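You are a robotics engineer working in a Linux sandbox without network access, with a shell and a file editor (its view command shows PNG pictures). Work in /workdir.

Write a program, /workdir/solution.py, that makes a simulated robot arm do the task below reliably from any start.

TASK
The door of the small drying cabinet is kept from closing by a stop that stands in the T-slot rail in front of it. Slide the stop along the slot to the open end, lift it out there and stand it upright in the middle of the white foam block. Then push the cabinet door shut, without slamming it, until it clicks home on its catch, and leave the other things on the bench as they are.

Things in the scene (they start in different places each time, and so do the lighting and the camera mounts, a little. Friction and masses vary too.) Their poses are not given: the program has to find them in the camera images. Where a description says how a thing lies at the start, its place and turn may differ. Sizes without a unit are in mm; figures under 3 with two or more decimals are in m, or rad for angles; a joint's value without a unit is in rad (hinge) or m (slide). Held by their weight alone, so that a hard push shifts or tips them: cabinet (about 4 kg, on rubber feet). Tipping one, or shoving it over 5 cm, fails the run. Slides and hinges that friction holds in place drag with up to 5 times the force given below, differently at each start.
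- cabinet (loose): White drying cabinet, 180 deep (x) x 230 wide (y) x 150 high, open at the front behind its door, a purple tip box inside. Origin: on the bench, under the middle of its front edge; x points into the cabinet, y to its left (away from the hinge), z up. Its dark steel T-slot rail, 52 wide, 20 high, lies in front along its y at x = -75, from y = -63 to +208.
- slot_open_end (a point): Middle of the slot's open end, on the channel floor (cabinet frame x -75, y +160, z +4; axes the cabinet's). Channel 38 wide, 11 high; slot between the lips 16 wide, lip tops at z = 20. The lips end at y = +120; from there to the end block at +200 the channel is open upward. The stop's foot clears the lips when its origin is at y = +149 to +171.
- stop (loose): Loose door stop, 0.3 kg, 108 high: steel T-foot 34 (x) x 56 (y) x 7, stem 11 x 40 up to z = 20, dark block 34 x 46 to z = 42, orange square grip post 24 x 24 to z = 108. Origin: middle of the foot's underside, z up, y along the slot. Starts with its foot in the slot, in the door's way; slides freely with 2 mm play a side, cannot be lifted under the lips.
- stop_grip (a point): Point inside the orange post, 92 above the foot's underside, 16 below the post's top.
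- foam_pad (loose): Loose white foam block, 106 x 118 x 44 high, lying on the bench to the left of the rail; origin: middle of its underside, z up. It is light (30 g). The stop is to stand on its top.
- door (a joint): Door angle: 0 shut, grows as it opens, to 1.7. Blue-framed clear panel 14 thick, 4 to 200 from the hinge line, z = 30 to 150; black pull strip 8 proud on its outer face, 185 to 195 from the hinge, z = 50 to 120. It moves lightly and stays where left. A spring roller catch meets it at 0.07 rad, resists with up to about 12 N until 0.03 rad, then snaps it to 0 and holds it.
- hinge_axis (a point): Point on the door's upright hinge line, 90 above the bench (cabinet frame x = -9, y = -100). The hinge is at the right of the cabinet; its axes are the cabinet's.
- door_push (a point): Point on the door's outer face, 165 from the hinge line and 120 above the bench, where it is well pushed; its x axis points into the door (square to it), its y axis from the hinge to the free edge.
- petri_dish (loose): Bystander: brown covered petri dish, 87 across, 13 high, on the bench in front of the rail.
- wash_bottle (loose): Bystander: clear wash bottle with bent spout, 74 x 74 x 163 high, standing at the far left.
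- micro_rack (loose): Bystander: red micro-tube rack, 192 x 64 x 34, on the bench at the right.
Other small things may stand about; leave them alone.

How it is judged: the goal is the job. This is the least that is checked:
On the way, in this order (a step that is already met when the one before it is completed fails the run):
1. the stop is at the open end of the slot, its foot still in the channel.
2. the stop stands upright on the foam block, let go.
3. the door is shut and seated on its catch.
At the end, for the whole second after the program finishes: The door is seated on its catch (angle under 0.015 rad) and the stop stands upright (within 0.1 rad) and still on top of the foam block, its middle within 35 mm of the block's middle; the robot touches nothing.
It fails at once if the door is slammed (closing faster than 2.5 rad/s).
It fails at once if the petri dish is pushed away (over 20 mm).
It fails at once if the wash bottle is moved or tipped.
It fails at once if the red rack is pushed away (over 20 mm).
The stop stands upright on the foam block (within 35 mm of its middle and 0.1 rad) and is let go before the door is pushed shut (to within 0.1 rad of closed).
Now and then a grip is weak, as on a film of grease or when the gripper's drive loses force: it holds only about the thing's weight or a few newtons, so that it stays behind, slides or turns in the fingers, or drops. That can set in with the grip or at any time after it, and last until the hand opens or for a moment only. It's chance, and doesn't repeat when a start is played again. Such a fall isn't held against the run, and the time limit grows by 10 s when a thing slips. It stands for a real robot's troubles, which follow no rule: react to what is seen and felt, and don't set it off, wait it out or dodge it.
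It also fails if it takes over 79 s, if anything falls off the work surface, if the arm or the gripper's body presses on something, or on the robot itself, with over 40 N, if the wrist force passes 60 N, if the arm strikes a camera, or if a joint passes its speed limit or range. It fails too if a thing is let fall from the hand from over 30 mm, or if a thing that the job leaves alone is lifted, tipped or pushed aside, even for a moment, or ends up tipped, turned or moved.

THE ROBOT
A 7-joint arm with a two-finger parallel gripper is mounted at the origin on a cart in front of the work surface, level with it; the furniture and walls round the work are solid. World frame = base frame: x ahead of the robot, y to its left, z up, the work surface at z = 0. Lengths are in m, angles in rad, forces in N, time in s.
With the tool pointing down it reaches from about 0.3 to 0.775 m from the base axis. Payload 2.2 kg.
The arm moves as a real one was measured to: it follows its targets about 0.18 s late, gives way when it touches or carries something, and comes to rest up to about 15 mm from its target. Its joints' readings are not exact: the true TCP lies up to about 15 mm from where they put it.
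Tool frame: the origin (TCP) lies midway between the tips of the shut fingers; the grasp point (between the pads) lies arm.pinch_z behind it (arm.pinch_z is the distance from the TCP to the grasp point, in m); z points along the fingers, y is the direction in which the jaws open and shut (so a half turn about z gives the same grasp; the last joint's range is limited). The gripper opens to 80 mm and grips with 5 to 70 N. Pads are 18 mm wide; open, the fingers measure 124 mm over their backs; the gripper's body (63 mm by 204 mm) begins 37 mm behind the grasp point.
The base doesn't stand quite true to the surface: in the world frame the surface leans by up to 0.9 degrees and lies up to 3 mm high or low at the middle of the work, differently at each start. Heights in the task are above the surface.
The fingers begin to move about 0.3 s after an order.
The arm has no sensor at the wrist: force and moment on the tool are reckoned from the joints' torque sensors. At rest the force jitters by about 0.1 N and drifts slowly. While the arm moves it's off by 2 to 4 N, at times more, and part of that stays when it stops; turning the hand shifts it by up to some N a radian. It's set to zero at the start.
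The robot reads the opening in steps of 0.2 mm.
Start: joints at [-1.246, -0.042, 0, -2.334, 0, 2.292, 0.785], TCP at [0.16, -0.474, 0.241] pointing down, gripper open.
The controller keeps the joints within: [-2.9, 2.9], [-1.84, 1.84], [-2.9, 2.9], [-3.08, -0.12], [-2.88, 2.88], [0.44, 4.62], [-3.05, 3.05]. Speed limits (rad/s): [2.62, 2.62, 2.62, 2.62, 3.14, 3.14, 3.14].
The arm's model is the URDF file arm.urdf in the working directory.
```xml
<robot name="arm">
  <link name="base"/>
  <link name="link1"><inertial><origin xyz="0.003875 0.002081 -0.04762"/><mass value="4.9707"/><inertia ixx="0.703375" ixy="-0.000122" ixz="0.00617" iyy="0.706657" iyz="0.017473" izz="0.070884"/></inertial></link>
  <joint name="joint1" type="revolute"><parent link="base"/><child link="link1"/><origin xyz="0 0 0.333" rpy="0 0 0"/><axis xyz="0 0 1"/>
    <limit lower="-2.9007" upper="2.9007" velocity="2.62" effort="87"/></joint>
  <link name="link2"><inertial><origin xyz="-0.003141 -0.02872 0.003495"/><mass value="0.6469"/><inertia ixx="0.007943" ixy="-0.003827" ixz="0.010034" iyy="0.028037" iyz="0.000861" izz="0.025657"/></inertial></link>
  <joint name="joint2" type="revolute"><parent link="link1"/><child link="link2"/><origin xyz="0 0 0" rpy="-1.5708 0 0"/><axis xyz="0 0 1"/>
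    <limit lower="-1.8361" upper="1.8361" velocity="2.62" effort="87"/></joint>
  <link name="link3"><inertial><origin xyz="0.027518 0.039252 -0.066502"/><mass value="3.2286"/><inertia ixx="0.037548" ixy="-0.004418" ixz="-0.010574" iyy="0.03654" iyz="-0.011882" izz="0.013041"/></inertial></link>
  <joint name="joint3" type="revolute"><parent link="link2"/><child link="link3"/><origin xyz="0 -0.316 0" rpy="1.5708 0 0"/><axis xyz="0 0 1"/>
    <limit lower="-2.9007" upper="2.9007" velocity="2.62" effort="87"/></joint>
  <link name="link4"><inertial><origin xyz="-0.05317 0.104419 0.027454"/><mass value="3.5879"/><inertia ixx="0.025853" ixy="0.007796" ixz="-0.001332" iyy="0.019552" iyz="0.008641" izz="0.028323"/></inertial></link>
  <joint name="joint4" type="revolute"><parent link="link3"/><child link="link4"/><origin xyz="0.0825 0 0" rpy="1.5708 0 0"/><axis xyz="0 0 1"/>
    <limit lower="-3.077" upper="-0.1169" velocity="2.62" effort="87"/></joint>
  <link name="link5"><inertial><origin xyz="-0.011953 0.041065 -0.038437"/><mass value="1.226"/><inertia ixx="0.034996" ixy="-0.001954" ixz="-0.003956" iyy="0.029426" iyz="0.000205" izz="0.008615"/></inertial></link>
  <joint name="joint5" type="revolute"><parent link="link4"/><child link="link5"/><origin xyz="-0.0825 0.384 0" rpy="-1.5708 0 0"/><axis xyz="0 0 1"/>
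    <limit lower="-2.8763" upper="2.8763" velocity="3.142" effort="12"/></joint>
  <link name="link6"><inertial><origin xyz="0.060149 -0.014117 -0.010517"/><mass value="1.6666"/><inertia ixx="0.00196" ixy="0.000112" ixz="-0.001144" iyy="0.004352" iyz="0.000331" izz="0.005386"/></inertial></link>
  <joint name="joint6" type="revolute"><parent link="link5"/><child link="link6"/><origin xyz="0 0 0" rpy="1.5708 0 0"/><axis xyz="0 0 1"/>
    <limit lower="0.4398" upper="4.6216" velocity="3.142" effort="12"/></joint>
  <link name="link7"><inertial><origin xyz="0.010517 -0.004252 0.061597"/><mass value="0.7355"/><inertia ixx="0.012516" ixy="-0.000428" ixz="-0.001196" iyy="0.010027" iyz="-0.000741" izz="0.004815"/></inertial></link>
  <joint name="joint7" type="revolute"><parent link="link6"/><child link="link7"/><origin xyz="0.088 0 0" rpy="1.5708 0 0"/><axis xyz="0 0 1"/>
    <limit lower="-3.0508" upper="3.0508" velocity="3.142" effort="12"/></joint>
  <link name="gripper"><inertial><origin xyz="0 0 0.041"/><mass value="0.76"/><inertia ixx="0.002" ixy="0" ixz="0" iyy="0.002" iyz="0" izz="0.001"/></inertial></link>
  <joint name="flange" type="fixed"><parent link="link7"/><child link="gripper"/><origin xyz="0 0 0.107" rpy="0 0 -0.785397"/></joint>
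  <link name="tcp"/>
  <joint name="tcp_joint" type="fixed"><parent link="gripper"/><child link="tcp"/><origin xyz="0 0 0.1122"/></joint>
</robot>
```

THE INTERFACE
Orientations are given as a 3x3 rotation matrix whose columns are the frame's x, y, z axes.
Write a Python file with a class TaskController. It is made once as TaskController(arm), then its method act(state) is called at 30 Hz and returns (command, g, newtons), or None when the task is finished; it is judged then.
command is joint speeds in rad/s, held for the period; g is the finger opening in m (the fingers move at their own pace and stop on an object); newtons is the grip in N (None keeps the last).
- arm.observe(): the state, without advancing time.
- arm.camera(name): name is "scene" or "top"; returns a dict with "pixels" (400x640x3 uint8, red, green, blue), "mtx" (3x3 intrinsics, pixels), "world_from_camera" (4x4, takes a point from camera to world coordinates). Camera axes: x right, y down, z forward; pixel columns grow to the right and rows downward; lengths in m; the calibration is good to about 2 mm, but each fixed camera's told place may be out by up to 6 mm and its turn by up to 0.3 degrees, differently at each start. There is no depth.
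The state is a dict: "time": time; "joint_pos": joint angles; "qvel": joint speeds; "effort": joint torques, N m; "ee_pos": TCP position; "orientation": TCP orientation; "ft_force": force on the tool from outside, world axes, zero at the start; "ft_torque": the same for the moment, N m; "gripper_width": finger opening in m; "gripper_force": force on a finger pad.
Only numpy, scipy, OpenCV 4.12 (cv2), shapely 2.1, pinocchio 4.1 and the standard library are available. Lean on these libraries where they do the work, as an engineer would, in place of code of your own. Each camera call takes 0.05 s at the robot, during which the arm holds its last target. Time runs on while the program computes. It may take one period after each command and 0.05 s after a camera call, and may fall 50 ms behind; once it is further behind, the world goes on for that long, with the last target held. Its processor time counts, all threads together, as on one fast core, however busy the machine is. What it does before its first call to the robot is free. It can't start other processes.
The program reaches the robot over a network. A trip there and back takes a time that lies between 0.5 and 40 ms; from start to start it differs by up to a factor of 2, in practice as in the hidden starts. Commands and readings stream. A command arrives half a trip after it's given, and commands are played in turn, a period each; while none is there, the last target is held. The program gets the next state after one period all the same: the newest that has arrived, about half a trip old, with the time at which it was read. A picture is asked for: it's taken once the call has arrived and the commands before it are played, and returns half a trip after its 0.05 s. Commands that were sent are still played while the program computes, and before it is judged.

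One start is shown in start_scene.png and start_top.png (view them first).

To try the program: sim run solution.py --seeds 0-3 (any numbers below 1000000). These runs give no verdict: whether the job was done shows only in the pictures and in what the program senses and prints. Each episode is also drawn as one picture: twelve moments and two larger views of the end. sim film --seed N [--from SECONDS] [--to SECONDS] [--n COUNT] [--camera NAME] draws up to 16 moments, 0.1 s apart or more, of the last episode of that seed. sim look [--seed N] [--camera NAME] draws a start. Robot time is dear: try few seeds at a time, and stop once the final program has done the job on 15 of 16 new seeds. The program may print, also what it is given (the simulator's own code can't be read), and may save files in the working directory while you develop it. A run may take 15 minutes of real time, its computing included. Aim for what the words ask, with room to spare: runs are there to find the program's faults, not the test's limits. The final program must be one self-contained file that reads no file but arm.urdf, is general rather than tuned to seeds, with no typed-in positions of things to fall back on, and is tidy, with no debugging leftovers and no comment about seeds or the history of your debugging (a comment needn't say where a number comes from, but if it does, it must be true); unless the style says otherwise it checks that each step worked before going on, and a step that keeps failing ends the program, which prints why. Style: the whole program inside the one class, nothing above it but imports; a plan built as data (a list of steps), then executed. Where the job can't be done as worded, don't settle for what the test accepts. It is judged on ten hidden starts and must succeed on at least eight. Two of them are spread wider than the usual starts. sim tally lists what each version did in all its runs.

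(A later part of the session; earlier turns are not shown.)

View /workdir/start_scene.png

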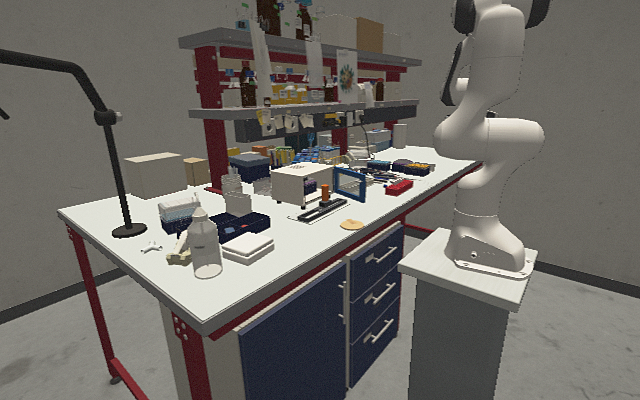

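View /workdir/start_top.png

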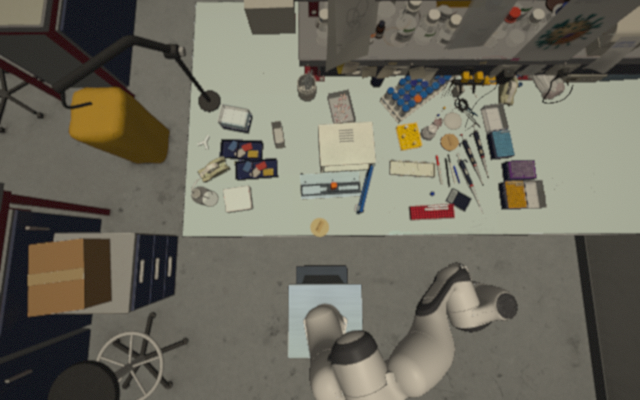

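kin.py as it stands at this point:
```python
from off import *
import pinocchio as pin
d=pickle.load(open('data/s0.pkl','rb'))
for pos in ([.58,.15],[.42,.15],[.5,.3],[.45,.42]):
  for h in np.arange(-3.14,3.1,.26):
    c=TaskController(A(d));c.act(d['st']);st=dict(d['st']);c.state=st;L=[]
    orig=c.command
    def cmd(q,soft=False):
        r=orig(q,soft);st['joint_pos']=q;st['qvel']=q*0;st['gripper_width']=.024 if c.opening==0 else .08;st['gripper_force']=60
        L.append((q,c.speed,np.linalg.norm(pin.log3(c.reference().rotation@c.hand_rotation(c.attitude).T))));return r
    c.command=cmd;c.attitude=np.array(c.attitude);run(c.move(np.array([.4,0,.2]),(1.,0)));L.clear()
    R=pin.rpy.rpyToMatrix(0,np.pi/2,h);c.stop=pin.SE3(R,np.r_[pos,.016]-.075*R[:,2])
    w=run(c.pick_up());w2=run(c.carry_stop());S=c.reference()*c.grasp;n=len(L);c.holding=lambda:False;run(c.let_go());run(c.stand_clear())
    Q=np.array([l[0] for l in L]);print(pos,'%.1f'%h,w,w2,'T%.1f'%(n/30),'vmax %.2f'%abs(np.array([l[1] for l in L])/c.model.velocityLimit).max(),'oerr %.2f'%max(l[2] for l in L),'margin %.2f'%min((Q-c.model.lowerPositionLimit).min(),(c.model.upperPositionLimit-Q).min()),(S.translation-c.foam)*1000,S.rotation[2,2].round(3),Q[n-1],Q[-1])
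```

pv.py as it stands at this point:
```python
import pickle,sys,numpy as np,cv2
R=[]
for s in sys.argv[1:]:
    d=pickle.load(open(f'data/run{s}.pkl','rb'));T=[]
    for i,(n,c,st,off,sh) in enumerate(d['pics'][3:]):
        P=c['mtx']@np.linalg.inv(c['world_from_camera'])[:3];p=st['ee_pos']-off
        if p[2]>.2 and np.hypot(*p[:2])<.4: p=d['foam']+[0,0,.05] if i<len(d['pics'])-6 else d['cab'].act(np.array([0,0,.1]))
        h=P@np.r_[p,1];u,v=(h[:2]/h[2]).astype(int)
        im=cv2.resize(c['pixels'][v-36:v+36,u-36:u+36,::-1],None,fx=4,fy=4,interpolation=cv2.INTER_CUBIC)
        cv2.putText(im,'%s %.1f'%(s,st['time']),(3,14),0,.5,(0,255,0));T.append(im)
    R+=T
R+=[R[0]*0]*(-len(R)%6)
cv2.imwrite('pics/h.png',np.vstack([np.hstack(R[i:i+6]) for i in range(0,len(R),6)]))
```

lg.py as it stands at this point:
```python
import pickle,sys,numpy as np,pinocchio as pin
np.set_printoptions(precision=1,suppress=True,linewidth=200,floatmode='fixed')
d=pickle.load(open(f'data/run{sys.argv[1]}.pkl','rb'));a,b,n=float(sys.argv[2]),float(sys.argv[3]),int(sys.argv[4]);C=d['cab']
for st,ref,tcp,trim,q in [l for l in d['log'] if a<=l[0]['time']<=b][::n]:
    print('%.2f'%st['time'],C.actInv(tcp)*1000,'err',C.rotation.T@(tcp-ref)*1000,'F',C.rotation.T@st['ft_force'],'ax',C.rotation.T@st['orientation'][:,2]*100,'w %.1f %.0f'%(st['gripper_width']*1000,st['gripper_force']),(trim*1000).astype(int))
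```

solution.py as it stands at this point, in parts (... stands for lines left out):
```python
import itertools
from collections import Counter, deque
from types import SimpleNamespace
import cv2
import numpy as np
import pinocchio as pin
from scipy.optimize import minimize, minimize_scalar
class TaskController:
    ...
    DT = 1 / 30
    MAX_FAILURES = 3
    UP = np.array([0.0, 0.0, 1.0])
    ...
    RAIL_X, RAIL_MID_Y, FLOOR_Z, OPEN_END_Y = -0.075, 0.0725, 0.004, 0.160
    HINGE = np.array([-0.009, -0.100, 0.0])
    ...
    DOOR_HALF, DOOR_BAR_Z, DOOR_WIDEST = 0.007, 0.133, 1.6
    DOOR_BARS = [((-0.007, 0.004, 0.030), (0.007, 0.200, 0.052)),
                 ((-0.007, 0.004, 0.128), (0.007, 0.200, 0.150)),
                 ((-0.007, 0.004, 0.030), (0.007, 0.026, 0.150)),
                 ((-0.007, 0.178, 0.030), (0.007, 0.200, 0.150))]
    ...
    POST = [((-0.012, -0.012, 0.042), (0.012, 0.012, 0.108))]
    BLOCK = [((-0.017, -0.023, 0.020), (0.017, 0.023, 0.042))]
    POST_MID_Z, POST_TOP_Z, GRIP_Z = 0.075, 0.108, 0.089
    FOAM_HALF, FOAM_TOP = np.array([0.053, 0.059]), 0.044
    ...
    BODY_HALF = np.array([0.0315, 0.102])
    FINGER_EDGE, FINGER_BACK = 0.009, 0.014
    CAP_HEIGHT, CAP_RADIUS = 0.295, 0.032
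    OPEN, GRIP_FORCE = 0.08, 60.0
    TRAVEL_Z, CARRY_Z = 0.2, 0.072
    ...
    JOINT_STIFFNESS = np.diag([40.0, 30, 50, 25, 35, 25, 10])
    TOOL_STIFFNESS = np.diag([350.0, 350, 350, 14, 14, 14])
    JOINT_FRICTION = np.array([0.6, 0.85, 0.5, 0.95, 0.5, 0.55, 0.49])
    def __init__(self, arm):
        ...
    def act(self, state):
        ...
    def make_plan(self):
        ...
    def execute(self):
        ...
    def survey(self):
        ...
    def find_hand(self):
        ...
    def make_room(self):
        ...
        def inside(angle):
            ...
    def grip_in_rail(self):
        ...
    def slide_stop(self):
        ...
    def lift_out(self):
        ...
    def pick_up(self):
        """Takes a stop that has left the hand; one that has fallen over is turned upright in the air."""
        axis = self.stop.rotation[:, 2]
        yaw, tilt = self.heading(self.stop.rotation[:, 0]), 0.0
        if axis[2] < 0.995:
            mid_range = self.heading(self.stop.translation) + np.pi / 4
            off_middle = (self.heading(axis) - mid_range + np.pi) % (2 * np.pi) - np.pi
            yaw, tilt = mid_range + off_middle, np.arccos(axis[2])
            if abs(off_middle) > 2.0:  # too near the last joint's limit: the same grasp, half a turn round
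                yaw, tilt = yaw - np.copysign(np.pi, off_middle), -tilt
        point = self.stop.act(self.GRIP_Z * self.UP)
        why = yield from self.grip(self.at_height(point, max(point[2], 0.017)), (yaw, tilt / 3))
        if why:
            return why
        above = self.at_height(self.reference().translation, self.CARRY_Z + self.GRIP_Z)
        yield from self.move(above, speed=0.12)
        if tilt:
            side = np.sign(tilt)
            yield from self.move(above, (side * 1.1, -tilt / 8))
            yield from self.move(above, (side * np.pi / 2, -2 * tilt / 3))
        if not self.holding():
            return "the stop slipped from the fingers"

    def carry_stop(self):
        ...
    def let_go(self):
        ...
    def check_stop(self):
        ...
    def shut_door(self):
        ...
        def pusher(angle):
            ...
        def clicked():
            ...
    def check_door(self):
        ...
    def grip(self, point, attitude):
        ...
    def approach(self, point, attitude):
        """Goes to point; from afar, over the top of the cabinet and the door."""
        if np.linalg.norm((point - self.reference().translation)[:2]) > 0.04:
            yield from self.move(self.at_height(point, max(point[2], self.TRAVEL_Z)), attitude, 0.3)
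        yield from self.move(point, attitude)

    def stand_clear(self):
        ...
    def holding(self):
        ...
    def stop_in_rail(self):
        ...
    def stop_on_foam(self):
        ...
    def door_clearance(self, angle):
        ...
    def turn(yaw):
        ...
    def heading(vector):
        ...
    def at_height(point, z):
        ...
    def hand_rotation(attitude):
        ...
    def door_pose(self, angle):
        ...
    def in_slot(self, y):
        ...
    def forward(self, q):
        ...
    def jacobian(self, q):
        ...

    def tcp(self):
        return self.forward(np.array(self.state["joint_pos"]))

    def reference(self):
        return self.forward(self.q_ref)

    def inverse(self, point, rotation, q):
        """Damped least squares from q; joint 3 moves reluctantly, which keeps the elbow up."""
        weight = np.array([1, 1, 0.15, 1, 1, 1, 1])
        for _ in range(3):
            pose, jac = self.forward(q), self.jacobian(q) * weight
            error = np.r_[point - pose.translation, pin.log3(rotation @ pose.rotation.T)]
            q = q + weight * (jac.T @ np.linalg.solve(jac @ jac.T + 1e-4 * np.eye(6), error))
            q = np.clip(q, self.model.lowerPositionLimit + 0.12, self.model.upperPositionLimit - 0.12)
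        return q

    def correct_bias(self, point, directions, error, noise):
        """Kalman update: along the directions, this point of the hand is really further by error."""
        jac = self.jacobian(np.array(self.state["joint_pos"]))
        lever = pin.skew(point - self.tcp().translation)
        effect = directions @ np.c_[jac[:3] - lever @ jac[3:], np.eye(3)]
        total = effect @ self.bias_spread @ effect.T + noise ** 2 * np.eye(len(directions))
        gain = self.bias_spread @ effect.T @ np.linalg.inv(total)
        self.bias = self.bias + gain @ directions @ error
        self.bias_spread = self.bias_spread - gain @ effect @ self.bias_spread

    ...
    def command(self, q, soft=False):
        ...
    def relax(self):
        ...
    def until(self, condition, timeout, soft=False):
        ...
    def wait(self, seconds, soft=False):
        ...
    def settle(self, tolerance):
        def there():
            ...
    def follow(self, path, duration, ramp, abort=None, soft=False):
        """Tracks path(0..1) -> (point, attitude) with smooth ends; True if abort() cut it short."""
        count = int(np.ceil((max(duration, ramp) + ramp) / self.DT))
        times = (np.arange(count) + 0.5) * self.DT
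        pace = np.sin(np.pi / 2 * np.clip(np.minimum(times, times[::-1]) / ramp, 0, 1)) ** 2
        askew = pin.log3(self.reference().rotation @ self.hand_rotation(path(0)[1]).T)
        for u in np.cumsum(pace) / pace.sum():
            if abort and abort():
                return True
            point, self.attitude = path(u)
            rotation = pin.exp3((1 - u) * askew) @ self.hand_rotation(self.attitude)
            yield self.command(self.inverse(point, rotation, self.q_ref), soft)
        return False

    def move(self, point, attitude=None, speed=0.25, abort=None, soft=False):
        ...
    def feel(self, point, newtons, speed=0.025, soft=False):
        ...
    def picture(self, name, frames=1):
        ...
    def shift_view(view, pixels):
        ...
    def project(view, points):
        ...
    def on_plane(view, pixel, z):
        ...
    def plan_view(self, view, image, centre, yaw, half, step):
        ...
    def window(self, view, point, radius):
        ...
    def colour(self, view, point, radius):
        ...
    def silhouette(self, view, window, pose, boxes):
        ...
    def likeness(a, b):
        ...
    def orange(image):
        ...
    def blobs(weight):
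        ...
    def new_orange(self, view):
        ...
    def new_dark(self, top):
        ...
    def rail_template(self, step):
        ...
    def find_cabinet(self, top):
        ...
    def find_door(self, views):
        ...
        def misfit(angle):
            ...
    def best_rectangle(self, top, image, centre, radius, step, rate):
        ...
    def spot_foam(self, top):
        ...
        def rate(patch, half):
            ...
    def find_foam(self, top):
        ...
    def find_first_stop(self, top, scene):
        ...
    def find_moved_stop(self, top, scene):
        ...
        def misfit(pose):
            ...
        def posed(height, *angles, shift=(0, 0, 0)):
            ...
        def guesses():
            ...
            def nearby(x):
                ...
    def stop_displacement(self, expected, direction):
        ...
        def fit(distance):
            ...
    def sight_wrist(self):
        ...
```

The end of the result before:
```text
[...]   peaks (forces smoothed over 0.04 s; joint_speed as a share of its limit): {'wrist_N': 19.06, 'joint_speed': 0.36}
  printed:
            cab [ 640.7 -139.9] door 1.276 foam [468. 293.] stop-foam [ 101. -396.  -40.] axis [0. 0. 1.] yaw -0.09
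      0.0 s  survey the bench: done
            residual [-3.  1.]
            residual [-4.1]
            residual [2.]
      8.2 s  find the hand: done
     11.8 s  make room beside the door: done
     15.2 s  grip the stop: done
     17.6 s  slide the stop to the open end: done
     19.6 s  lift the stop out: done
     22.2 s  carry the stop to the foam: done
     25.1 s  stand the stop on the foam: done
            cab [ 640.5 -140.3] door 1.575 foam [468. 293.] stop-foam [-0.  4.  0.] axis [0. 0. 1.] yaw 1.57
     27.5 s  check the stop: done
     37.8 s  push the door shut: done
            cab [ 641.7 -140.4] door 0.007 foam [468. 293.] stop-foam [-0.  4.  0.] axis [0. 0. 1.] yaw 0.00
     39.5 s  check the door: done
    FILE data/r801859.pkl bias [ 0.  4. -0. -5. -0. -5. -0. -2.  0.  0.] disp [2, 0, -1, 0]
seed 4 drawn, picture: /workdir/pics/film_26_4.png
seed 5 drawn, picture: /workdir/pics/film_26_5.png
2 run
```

```bash
cd /workdir; python3 - <<'E'
s=open('solution.py').read()
a=s.index("    def inverse");b=s.index("    def correct_bias")
s=s[:a]+'''    def inverse(self, point, rotation, q):
        """Damped least squares from q. Joint 3 is drawn towards 0, which keeps the elbow up."""
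        weight = np.array([1, 1, 0.7, 1, 0.6, 1, 1])
        for _ in range(3):
            pose, jac = self.forward(q), self.jacobian(q)
            error = np.r_[point - pose.translation, pin.log3(rotation @ pose.rotation.T)]
            drift = -3 * np.linalg.norm(error) * q[2] * np.eye(7)[2]
            scaled = jac * weight
            step = scaled.T @ np.linalg.solve(scaled @ scaled.T + 1e-4 * np.eye(6), error - jac @ drift)
            q = np.clip(q + drift + weight * step,
                        self.model.lowerPositionLimit + 0.12, self.model.upperPositionLimit - 0.12)
        return q

'''+s[b:]
s=s.replace('''            yield self.command(self.inverse(point, rotation, self.q_ref), soft)
''','''            q = self.inverse(point, rotation, self.q_ref)
            periods = np.max(np.abs(q - self.q_ref) / self.model.velocityLimit) / (0.5 * self.DT)
            for q_next in np.linspace(self.q_ref, q, int(periods) + 2)[1:]:
                yield self.command(q_next, soft)
''')
s=s.replace('''            yield from self.move(self.at_height(point, max(point[2], self.TRAVEL_Z)), attitude, 0.3)
''','''            yield from self.move(self.at_height(point, max(point[2], self.TRAVEL_Z)), (attitude[0], 0), 0.3)
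''')
s=s.replace('''        yield from self.move(above, speed=0.12)
        if tilt:
            side = np.sign(tilt)
            yield from self.move(above, (side * 1.1, -tilt / 8))
            yield from self.move(above, (side * np.pi / 2, -2 * tilt / 3))
''','''        yield from self.move(above, (yaw, 0), 0.12)
        if tilt:
            side = np.sign(tilt)
            yield from self.move(above, (side * 1.2, 0))
            yield from self.move(above, (side * np.pi / 2, -2 * tilt / 3))
''')
open('solution.py','w').write(s)
E
python3 kin.py | grep -v survey > kin.log; awk '{for(i=1;i<=NF;i++){if($i=="vmax")v=$(i+1);if($i=="oerr")o=$(i+1);if($i=="margin")m=$(i+1)} if(v>0.65||o>0.02||m<0.13||NR%8==0)print}' kin.log | cut -c1-170;  python3 pv.py 4 5; python3 lg.py 4 3 21 8 | cut -c1-105; python3 lg.py 4 30 33 3 | cut -c1-105
```

View /workdir/pics/h.png

```text
[0.58, 0.15] -1.3 None None T13.0 vmax 0.40 oerr 0.00 margin 0.33 [ 0. -0. 28.] 1.0 [ 0.2  0.4  0.3 -2.2  1.5  2.3  1.5] [-0.3 -0.3  0.1 -2.7  0.   2.4  2.1]
[0.58, 0.15] 0.8 None None T10.9 vmax 0.38 oerr 0.00 margin 0.33 [ 0. -0. 28.] 1.0 [ 0.2  0.4  0.3 -2.2  1.5  2.3 -1.7] [-0.3 -0.3  0.1 -2.7  0.   2.4 -1.1]
[0.58, 0.15] 2.8 None None T12.7 vmax 0.50 oerr 0.01 margin 0.33 [ 0. -0. 28.] 1.0 [ 0.2  0.4  0.3 -2.2  1.6  2.3 -1.7] [-0.3 -0.3  0.1 -2.7  0.   2.4 -1.1]
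[0.42, 0.15] -3.1 None None T13.8 vmax 0.49 oerr 0.58 margin 0.12 [-0. -0. 28.] 0.879 [ 0.3  0.5  0.1 -2.1  1.5  2.2  1.5] [-0.3 -0.3  0.1 -2.7  0.   2.4  2.1]
[0.42, 0.15] -2.9 None None T161.7 vmax 0.50 oerr 3.14 margin 0.12 [ 131.1 -333.9   66.8] 0.506 [-0.1  1.   0.4 -1.   2.8  4.3 -1. ] [-0.3  0.2  0.1 -2.1  2.8  4.  -1. ]
[0.42, 0.15] -2.6 None None T20.8 vmax 0.50 oerr 2.11 margin 0.12 [-0. -0. 28.] 1.0 [ 0.3  0.4  0.2 -2.2  1.6  2.3  1.5] [-0.3 -0.3  0.1 -2.7  0.   2.4  2.1]
[0.42, 0.15] -1.3 None None T12.7 vmax 0.44 oerr 0.00 margin 0.33 [-0. -0. 28.] 1.0 [ 0.3  0.4  0.1 -2.2  1.6  2.3  1.5] [-0.3 -0.3  0.1 -2.7  0.   2.4  2.1]
[0.42, 0.15] 0.8 None None T10.8 vmax 0.49 oerr 0.01 margin 0.33 [-0. -0. 28.] 1.0 [ 0.4  0.4  0.1 -2.2  1.6  2.3 -1.7] [-0.3 -0.3  0.1 -2.7  0.   2.4 -1.1]
[0.42, 0.15] 2.8 None None T14.1 vmax 0.50 oerr 0.01 margin 0.32 [-0. -0. 28.] 1.0 [ 0.4  0.4  0.1 -2.2  1.6  2.3 -1.7] [-0.3 -0.3  0.1 -2.7  0.   2.4 -1.1]
[0.5, 0.3] -1.3 None None T12.2 vmax 0.40 oerr 0.00 margin 0.33 [ 0. -0. 28.] 1.0 [ 0.3  0.4  0.2 -2.2  1.6  2.3  1.5] [-0.3 -0.3  0.1 -2.7  0.   2.4  2.1]
[0.5, 0.3] 0.8 None None T10.3 vmax 0.50 oerr 0.01 margin 0.33 [ 0. -0. 28.] 1.0 [ 0.2  0.4  0.2 -2.2  1.6  2.3 -1.7] [-0.3 -0.3  0.1 -2.7  0.   2.4 -1.1]
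[0.5, 0.3] 2.8 None None T11.8 vmax 0.49 oerr 0.01 margin 0.33 [ 0. -0. 28.] 1.0 [ 0.3  0.4  0.2 -2.2  1.6  2.3 -1.7] [-0.3 -0.3  0.1 -2.7  0.   2.4 -1.1]
[0.45, 0.42] -1.3 None None T12.5 vmax 0.40 oerr 0.00 margin 0.33 [-0.  0. 28.] 1.0 [ 0.3  0.4  0.1 -2.2  1.6  2.3  1.5] [-0.3 -0.3  0.1 -2.7  0.   2.4  2.1]
[0.45, 0.42] 0.8 None None T11.2 vmax 0.50 oerr 0.01 margin 0.33 [-0.  0. 28.] 1.0 [ 0.1  0.4  0.3 -2.2  1.5  2.3 -1.7] [-0.3 -0.3  0.1 -2.7  0.   2.4 -1.1]
[0.45, 0.42] 2.8 None None T12.2 vmax 0.49 oerr 0.01 margin 0.33 [-0.  0. 28.] 1.0 [ 0.2  0.4  0.2 -2.2  1.6  2.3 -1.7] [-0.3 -0.3  0.1 -2.7  0.   2.4 -1.1]
3.02 [-49.9  32.5 199.7] err [-4.9  2.0 -0.3] F [ 2.6 -0.9  0.6] ax [  -0.2    0.6 -100.0] w 0.5 0 [ -3  
3.28 [-46.0  32.6 195.6] err [-1.0  2.1  5.5] F [3.2 0.1 1.3] ax [  -0.8    0.6 -100.0] w 0.5 0 [ -5   8 
3.55 [-44.5  31.6 167.7] err [ 0.5  1.1 16.9] F [3.4 0.0 0.4] ax [  -1.0    0.2 -100.0] w 0.5 0 [ -8   8 
3.82 [-45.4  30.6 132.9] err [-0.5  0.1 -4.1] F [2.5 0.3 0.1] ax [  -1.1    0.1 -100.0] w 0.5 0 [ -9   4 
4.08 [-45.0  30.6 133.2] err [-0.0  0.2 -3.8] F [2.7 0.2 0.3] ax [  -0.9    0.2 -100.0] w 0.5 0 [-10  -3 
4.40 [-48.8  33.2 134.3] err [-4.4  1.0 -1.8] F [ 3.0 -0.3  0.4] ax [  -0.4    0.1 -100.0] w 0.5 0 [-10  
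4.67 [-36.8  29.2 139.8] err [-2.8 -1.3  2.8] F [ 3.5 -0.1 -0.0] ax [   0.9   -0.0 -100.0] w 0.5 0 [-11  
4.93 [-33.1  29.0 139.3] err [-4.1 -1.4  2.3] F [2.9 0.7 0.6] ax [   0.7   -0.0 -100.0] w 0.5 0 [-10   3 
5.20 [-25.9  29.2 136.2] err [-3.5 -1.3 -0.8] F [ 3.2  0.3 -0.0] ax [   0.2    0.0 -100.0] w 0.5 0 [ -9  
5.47 [-18.6  29.8 136.0] err [-2.8 -0.7 -1.0] F [3.1 0.6 0.6] ax [   0.1    0.0 -100.0] w 0.5 0 [ -8   5 
5.73 [-11.8  30.0 136.8] err [-2.6 -0.5 -0.2] F [ 2.7  0.3 -0.1] ax [   0.1    0.1 -100.0] w 0.5 0 [ -8  
6.00 [ -5.2  30.1 137.1] err [-2.6 -0.4  0.1] F [ 2.5  0.1 -0.4] ax [   0.2    0.0 -100.0] w 0.5 0 [ -7  
6.27 [ -9.2  29.7 132.2] err [ 0.2 -0.1  0.0] F [-1.6 -0.5  1.4] ax [  -0.9   -0.0 -100.0] w 0.5 3 [-11  
6.53 [-12.6  30.6 132.3] err [19.1 -7.8 -1.2] F [ 4.2 -0.8  0.4] ax [  -0.3   -0.0 -100.0] w 0.5 0 [-10  
6.80 [-45.5  47.1 132.5] err [24.4 -6.1 -3.2] F [3.2 0.0 0.0] ax [   1.6   -0.0 -100.0] w 0.5 0 [ -7 -11 
7.07 [-70.5  56.5 136.0] err [5.4 1.0 0.2] F [ 3.0 -0.7  0.3] ax [   2.7   -0.1 -100.0] w 0.5 0 [ -6 -24 
7.33 [-76.0  56.0 137.0] err [-0.0  0.5  6.8] F [4.7 0.3 0.2] ax [   2.6   -0.1 -100.0] w 0.5 0 [ -7 -22 
7.60 [-77.7  56.0 131.6] err [-1.8  0.5  8.0] F [ 3.2  0.1 -0.5] ax [   2.3   -0.1 -100.0] w 0.5 0 [ -7 -
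7.87 [-77.8  56.2 121.2] err [-1.8  0.7  4.2] F [ 4.5  0.7 -0.2] ax [   2.2    0.0 -100.0] w 0.5 0 [-8 -5
8.13 [-76.8  55.9 113.3] err [ 0.6  0.1 -4.5] F [ 4.1  0.9 -1.1] ax [   2.6    0.1 -100.0] w 0.5 0 [ -6 -
8.40 [-74.8  55.7 133.0] err [1.2 0.2 1.0] F [3.7 0.4 0.5] ax [  3.7   0.0 -99.9] w 0.5 0 [ -6 -20   5  -
8.67 [-75.9  55.5 135.9] err [ 0.1 -0.7  3.7] F [ 3.6 -0.3 -0.7] ax [  3.3  -0.1 -99.9] w 0.5 0 [ -7 -14 
8.93 [-76.4  55.5 134.9] err [-0.5 -0.9  2.7] F [ 3.4 -1.0 -0.2] ax [   3.0   -0.1 -100.0] w 16.2 0 [-6 -
9.20 [-77.3  55.4 132.6] err [-1.3 -1.0  0.4] F [ 3.2 -0.2  0.6] ax [   2.6   -0.1 -100.0] w 42.7 0 [ -5 
9.47 [-77.4  55.5 132.1] err [-1.5 -1.0 -0.1] F [ 3.2 -0.6  0.7] ax [   2.5   -0.1 -100.0] w 69.4 0 [ -4 
9.73 [-78.3  55.6 129.8] err [-2.3 -0.8  5.9] F [ 3.1 -0.9  0.1] ax [   2.1   -0.1 -100.0] w 79.9 0 [ -4 
10.00 [-78.8  56.0 116.2] err [-2.9 -0.5  5.5] F [ 3.2 -0.3 -0.1] ax [   1.7   -0.0 -100.0] w 80.1 0 [-3 
10.27 [-77.4  56.4 102.6] err [-1.4 -0.0  5.2] F [ 2.4 -0.3  0.6] ax [   2.1    0.2 -100.0] w 80.1 0 [-3 
10.53 [-76.4  56.8  89.4] err [-0.4  0.4  4.3] F [2.4 0.2 0.9] ax [   2.4    0.3 -100.0] w 80.1 0 [-2  6 
10.80 [-75.9  57.0  83.2] err [ 0.0  0.5 -1.0] F [ 2.7 -0.2  0.0] ax [   2.5    0.4 -100.0] w 80.1 0 [-2 
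11.07 [-75.4  57.0  83.6] err [ 0.5  0.6 -0.6] F [2.7 0.4 0.1] ax [   2.6    0.4 -100.0] w 76.6 0 [-2  4 
11.33 [-75.4  57.0  83.6] err [ 0.5  0.6 -0.6] F [2.5 0.5 0.2] ax [   2.6    0.4 -100.0] w 51.0 0 [-2  3 
11.60 [-75.4  57.0  83.6] err [ 0.5  0.6 -0.6] F [ 2.5 -0.2 -0.2] ax [   2.6    0.4 -100.0] w 24.3 0 [-2 
11.92 [-75.3  57.0  83.7] err [ 0.6 -2.1 -0.5] F [ 2.9  0.7 -0.2] ax [   2.7    0.4 -100.0] w 23.7 60 [-2
12.18 [-75.5  69.9  83.7] err [ 0.4 -7.3 -0.5] F [ 3.7  0.3 -1.8] ax [   2.7    0.5 -100.0] w 23.7 60 [-2
12.45 [-74.8  90.2  83.6] err [ 1.1 -5.5 -0.6] F [ 3.1 -0.6 -1.4] ax [   3.0    0.6 -100.0] w 23.7 60 [-2
12.72 [-74.4 108.1  83.6] err [ 1.5 -6.1 -0.6] F [ 2.8 -1.3 -0.2] ax [  3.1   0.8 -99.9] w 23.7 60 [-2  3
12.98 [-74.4 126.7  83.5] err [ 1.5 -6.0 -0.7] F [ 3.4 -1.3  0.0] ax [   3.0    0.8 -100.0] w 23.7 60 [-2
13.25 [-74.5 145.3  83.4] err [ 1.4 -5.9 -0.8] F [ 3.7 -0.8  0.0] ax [   2.9    0.9 -100.0] w 23.7 60 [-2
13.52 [-74.5 158.5  83.4] err [ 1.3  2.6 -0.8] F [ 3.0  0.5 -0.7] ax [   2.9    1.0 -100.0] w 23.7 60 [-2
13.83 [-74.5 158.4  83.4] err [ 1.3  2.5 -1.0] F [ 3.2  0.1 -1.0] ax [   2.9    1.0 -100.0] w 23.7 60 [-3
14.10 [-75.0 158.3  83.8] err [ 0.0  0.8 -8.8] F [ 3.1 -0.3 -2.7] ax [   2.6    0.9 -100.0] w 23.7 60 [ -
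14.37 [-74.1 158.3  90.6] err [ 0.5 -0.2 -6.8] F [ 2.9  0.3 -2.7] ax [   2.1    0.7 -100.0] w 23.7 60 [ -
14.63 [-73.1 158.4  96.4] err [ 1.4  0.0 -1.0] F [ 2.9  0.3 -2.2] ax [   2.5    0.7 -100.0] w 23.7 60 [ -
14.96 [-73.1 158.6 100.6] err [ 1.4  0.2 -9.7] F [ 3.9 -1.2 -4.3] ax [   2.5    0.6 -100.0] w 23.7 60 [ -
15.22 [-73.3 158.1 122.9] err [ 1.2 -0.3 -7.9] F [ 3.2  0.5 -3.3] ax [   2.3    0.4 -100.0] w 23.7 60 [ -
15.49 [-74.5 157.3 143.6] err [ 0.1 -1.1 -6.4] F [ 3.2 -0.5 -3.2] ax [   2.2    0.1 -100.0] w 23.7 60 [ -
15.81 [-75.3 157.2 152.7] err [-0.6 -2.2  1.2] F [ 3.1 -0.2 -2.2] ax [   2.2    0.0 -100.0] w 23.7 60 [ -
16.07 [-78.6 169.4 152.7] err [  1.3 -18.4   1.3] F [ 3.0 -2.1 -2.1] ax [   2.1    0.2 -100.0] w 23.7 60 
16.34 [-89.4 213.2 153.1] err [ -1.9 -16.3   1.6] F [ 3.3 -0.4 -2.5] ax [   2.4    0.6 -100.0] w 23.7 60 
16.61 [-95.1 254.1 152.2] err [  0.1 -17.0   0.8] F [ 4.4 -0.1 -2.2] ax [   2.7    1.0 -100.0] w 23.7 60 
16.88 [-101.8  295.3  150.5] err [  1.0 -17.3  -0.9] F [ 3.5 -0.8 -3.1] ax [   2.2    1.2 -100.0] w 23.7 
17.14 [-109.7  337.4  150.2] err [  0.8 -16.8  -1.2] F [ 4.1  0.2 -2.3] ax [   1.8    1.4 -100.0] w 23.7 
17.41 [-117.7  378.9  150.5] err [  0.4 -16.9  -1.0] F [ 5.0  0.5 -3.4] ax [   1.6    1.6 -100.0] w 23.7 
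17.68 [-125.6  420.1  150.4] err [  0.1 -17.2  -1.1] F [ 6.0  2.2 -2.4] ax [   1.4    1.7 -100.0] w 23.7 
17.94 [-131.3  454.7  150.0] err [-2.1 -1.7 -1.5] F [ 3.9  3.3 -3.2] ax [   1.4    1.7 -100.0] w 23.7 60 
18.21 [-128.8  457.2  149.5] err [ 0.4  0.7 -1.8] F [ 4.8  1.2 -2.4] ax [   1.8    1.5 -100.0] w 23.7 60 
18.48 [-129.2  456.9  147.9] err [0.1 0.4 3.4] F [ 4.5  2.1 -2.2] ax [   1.6    1.3 -100.0] w 23.7 60 [ -
18.74 [-129.0  457.1  139.8] err [0.2 0.7 3.3] F [ 3.8  2.3 -2.3] ax [   1.5    1.3 -100.0] w 23.7 60 [ -
19.01 [-128.3  457.6  131.0] err [0.9 1.1 2.5] F [ 4.8  1.9 -2.1] ax [   1.7    1.5 -100.0] w 23.7 60 [ -
19.27 [-128.6  456.9  123.2] err [0.6 0.5 2.7] F [ 4.5  2.6 -2.5] ax [   1.9    1.6 -100.0] w 23.7 60 [ -
19.54 [-128.4  457.1  122.9] err [0.0 0.0 0.0] F [3.5 2.0 4.3] ax [   2.0    1.7 -100.0] w 23.7 60 [ -4  
19.81 [-128.0  457.4  123.3] err [0.3 0.3 0.4] F [ 4.4  2.8 -2.4] ax [   2.1    1.8 -100.0] w 23.7 60 [ -
20.07 [-128.0  457.4  123.2] err [0.3 0.3 0.4] F [ 5.1  3.5 -0.2] ax [   2.1    1.8 -100.0] w 24.8 0 [ -4
20.34 [-127.4  457.9  124.1] err [1.0 0.8 1.2] F [4.3 3.0 0.4] ax [   2.3    1.9 -100.0] w 49.3 0 [ -4   
20.61 [-127.4  457.9  124.1] err [ 1.0  0.8 -2.5] F [4.5 3.1 0.4] ax [   2.3    1.9 -100.0] w 76.0 0 [ -4
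20.88 [-126.3  458.1  142.1] err [  2.1   1.0 -22.4] F [ 4.0  2.3 -1.2] ax [   2.1    1.5 -100.0] w 79.9 
30.02 [-49.8  71.1 132.1] err [ 2.1 -0.0 -0.9] F [ 2.8 -0.3  0.2] ax [ 27.3   4.0 -96.1] w 0.5 0 [ 3  7 -
30.12 [-49.7  70.6 132.1] err [ 2.1 -0.5 -0.9] F [ 2.3 -0.1 -0.2] ax [ 27.3   3.9 -96.1] w 0.5 0 [  4   5
30.23 [-49.7  70.4 132.1] err [ 2.1 -0.7 -0.9] F [ 2.5  0.2 -0.0] ax [ 27.3   3.9 -96.1] w 0.5 0 [  4   4
30.32 [-49.7  70.4 132.1] err [ 1.3 -0.7 -0.9] F [ 2.6  0.3 -0.3] ax [ 27.3   3.9 -96.1] w 0.5 0 [  5   2
30.43 [-49.8  70.4 132.0] err [-0.9 -0.7 -1.0] F [ 2.8  0.1 -0.8] ax [ 27.2   3.9 -96.1] w 0.5 0 [  5   1
30.52 [-49.3  70.4 132.4] err [-2.6 -0.7 -0.6] F [ 2.1  0.7 -1.1] ax [ 26.8   3.9 -96.3] w 0.5 0 [  6   1
30.62 [-48.0  70.6 132.8] err [-3.5 -0.6 -0.2] F [ 1.7  1.0 -0.9] ax [ 26.5   3.9 -96.3] w 0.5 0 [  6   1
30.73 [-46.0  70.8 133.0] err [-3.7 -0.4  0.0] F [ 2.3  1.5 -1.0] ax [ 26.6   3.9 -96.3] w 0.5 0 [  7   2
30.82 [-43.7  71.0 133.0] err [-3.5 -0.1 -0.0] F [ 1.9  1.3 -0.4] ax [ 26.7   3.9 -96.3] w 0.5 0 [  7   2
30.93 [-41.2  71.3 132.9] err [-3.3  0.1 -0.1] F [ 1.8  0.9 -0.7] ax [ 26.8   3.9 -96.3] w 0.5 0 [  7   3
31.02 [-38.8  71.5 133.0] err [-3.0  0.4 -0.0] F [ 1.0  0.1 -1.3] ax [ 26.8   3.9 -96.3] w 0.5 0 [  7   3
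31.12 [-36.9  71.7 132.8] err [-3.3  0.6 -0.2] F [-2.1 -0.4  2.0] ax [ 26.6   3.9 -96.3] w 0.5 2 [  7   3
31.23 [-36.8  71.7 132.9] err [-5.4  0.6 -0.1] F [-2.0 -0.1  0.5] ax [ 26.2   3.8 -96.4] w 0.5 2 [  7   4
31.32 [-36.7  71.7 133.0] err [-7.5  0.5 -0.0] F [-4.0 -0.2  1.4] ax [ 26.0   3.8 -96.5] w 0.5 3 [  7   7
31.43 [-36.5  71.7 133.0] err [-9.5  0.6 -0.0] F [-5.3 -0.2  2.0] ax [ 26.0   3.8 -96.5] w 0.5 4 [  6  10
31.52 [-36.3  71.7 133.0] err [-11.5   0.5  -0.0] F [-7.6 -0.5  2.7] ax [ 25.7   3.8 -96.6] w 0.5 5 [  6 
31.62 [-36.1  71.6 133.0] err [-13.5   0.5   0.0] F [-10.3  -0.5   4.0] ax [ 25.2   3.8 -96.7] w 0.5 6 [ 
31.73 [-35.9  71.6 133.1] err [-15.5   0.5   0.1] F [-13.7  -0.6   5.4] ax [ 24.9   3.8 -96.8] w 0.5 8 [ 
31.82 [-35.7  71.6 133.1] err [-17.5   0.5   0.1] F [-16.5  -0.9   6.8] ax [ 24.9   3.7 -96.8] w 0.5 9 [ 
31.93 [-31.6  72.0 132.9] err [-15.6   0.8  -0.1] F [-7.3 -0.3  3.5] ax [ 25.3   3.7 -96.7] w 0.5 5 [  3 
32.02 [-23.0  72.4 132.5] err [ 7.4  0.2 -0.4] F [-25.5   1.0  23.6] ax [ 25.8   3.8 -96.5] w 0.5 15 [  4
32.12 [-24.4  72.3 132.9] err [13.1  0.1 -0.0] F [ 1.9 -0.9 -0.0] ax [ 25.3   3.7 -96.7] w 0.5 0 [  4   1
32.23 [-29.1  71.7 132.1] err [16.6 -0.5 -0.8] F [ 3.1 -0.3  0.2] ax [ 25.9   3.7 -96.5] w 0.5 0 [ 4 -1 -
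32.33 [-37.0  71.2 130.4] err [12.0 -1.0 -2.5] F [ 2.2  1.1 -1.1] ax [ 26.6   3.7 -96.3] w 0.5 0 [ 5 -6 -
32.42 [-42.5  71.1 129.4] err [ 6.5 -1.1 -3.7] F [ 2.5  0.3 -1.3] ax [ 26.9   3.7 -96.2] w 0.5 0 [  6 -12
32.52 [-44.4  71.0 130.1] err [ 4.6 -1.2 -6.5] F [ 2.9  0.4 -1.3] ax [ 27.0   3.7 -96.2] w 0.5 0 [  6 -16
32.62 [-44.9  71.0 134.3] err [  4.1  -1.2 -11.9] F [ 2.8  0.7 -1.0] ax [ 27.4   3.7 -96.1] w 0.5 0 [  7 
32.73 [-45.5  71.3 143.8] err [  3.5  -0.9 -17.3] F [ 3.6 -0.6 -0.3] ax [ 27.7   3.8 -96.0] w 0.5 0 [  7 
32.83 [-46.3  71.7 158.4] err [  2.7  -0.5 -18.8] F [ 2.5  0.6 -0.5] ax [ 27.6   3.9 -96.1] w 0.5 0 [  7 
32.92 [-48.0  71.9 174.8] err [  1.0  -0.3 -15.7] F [ 3.2 -0.6  0.4] ax [ 27.2   3.9 -96.2] w 0.5 0 [  7
```

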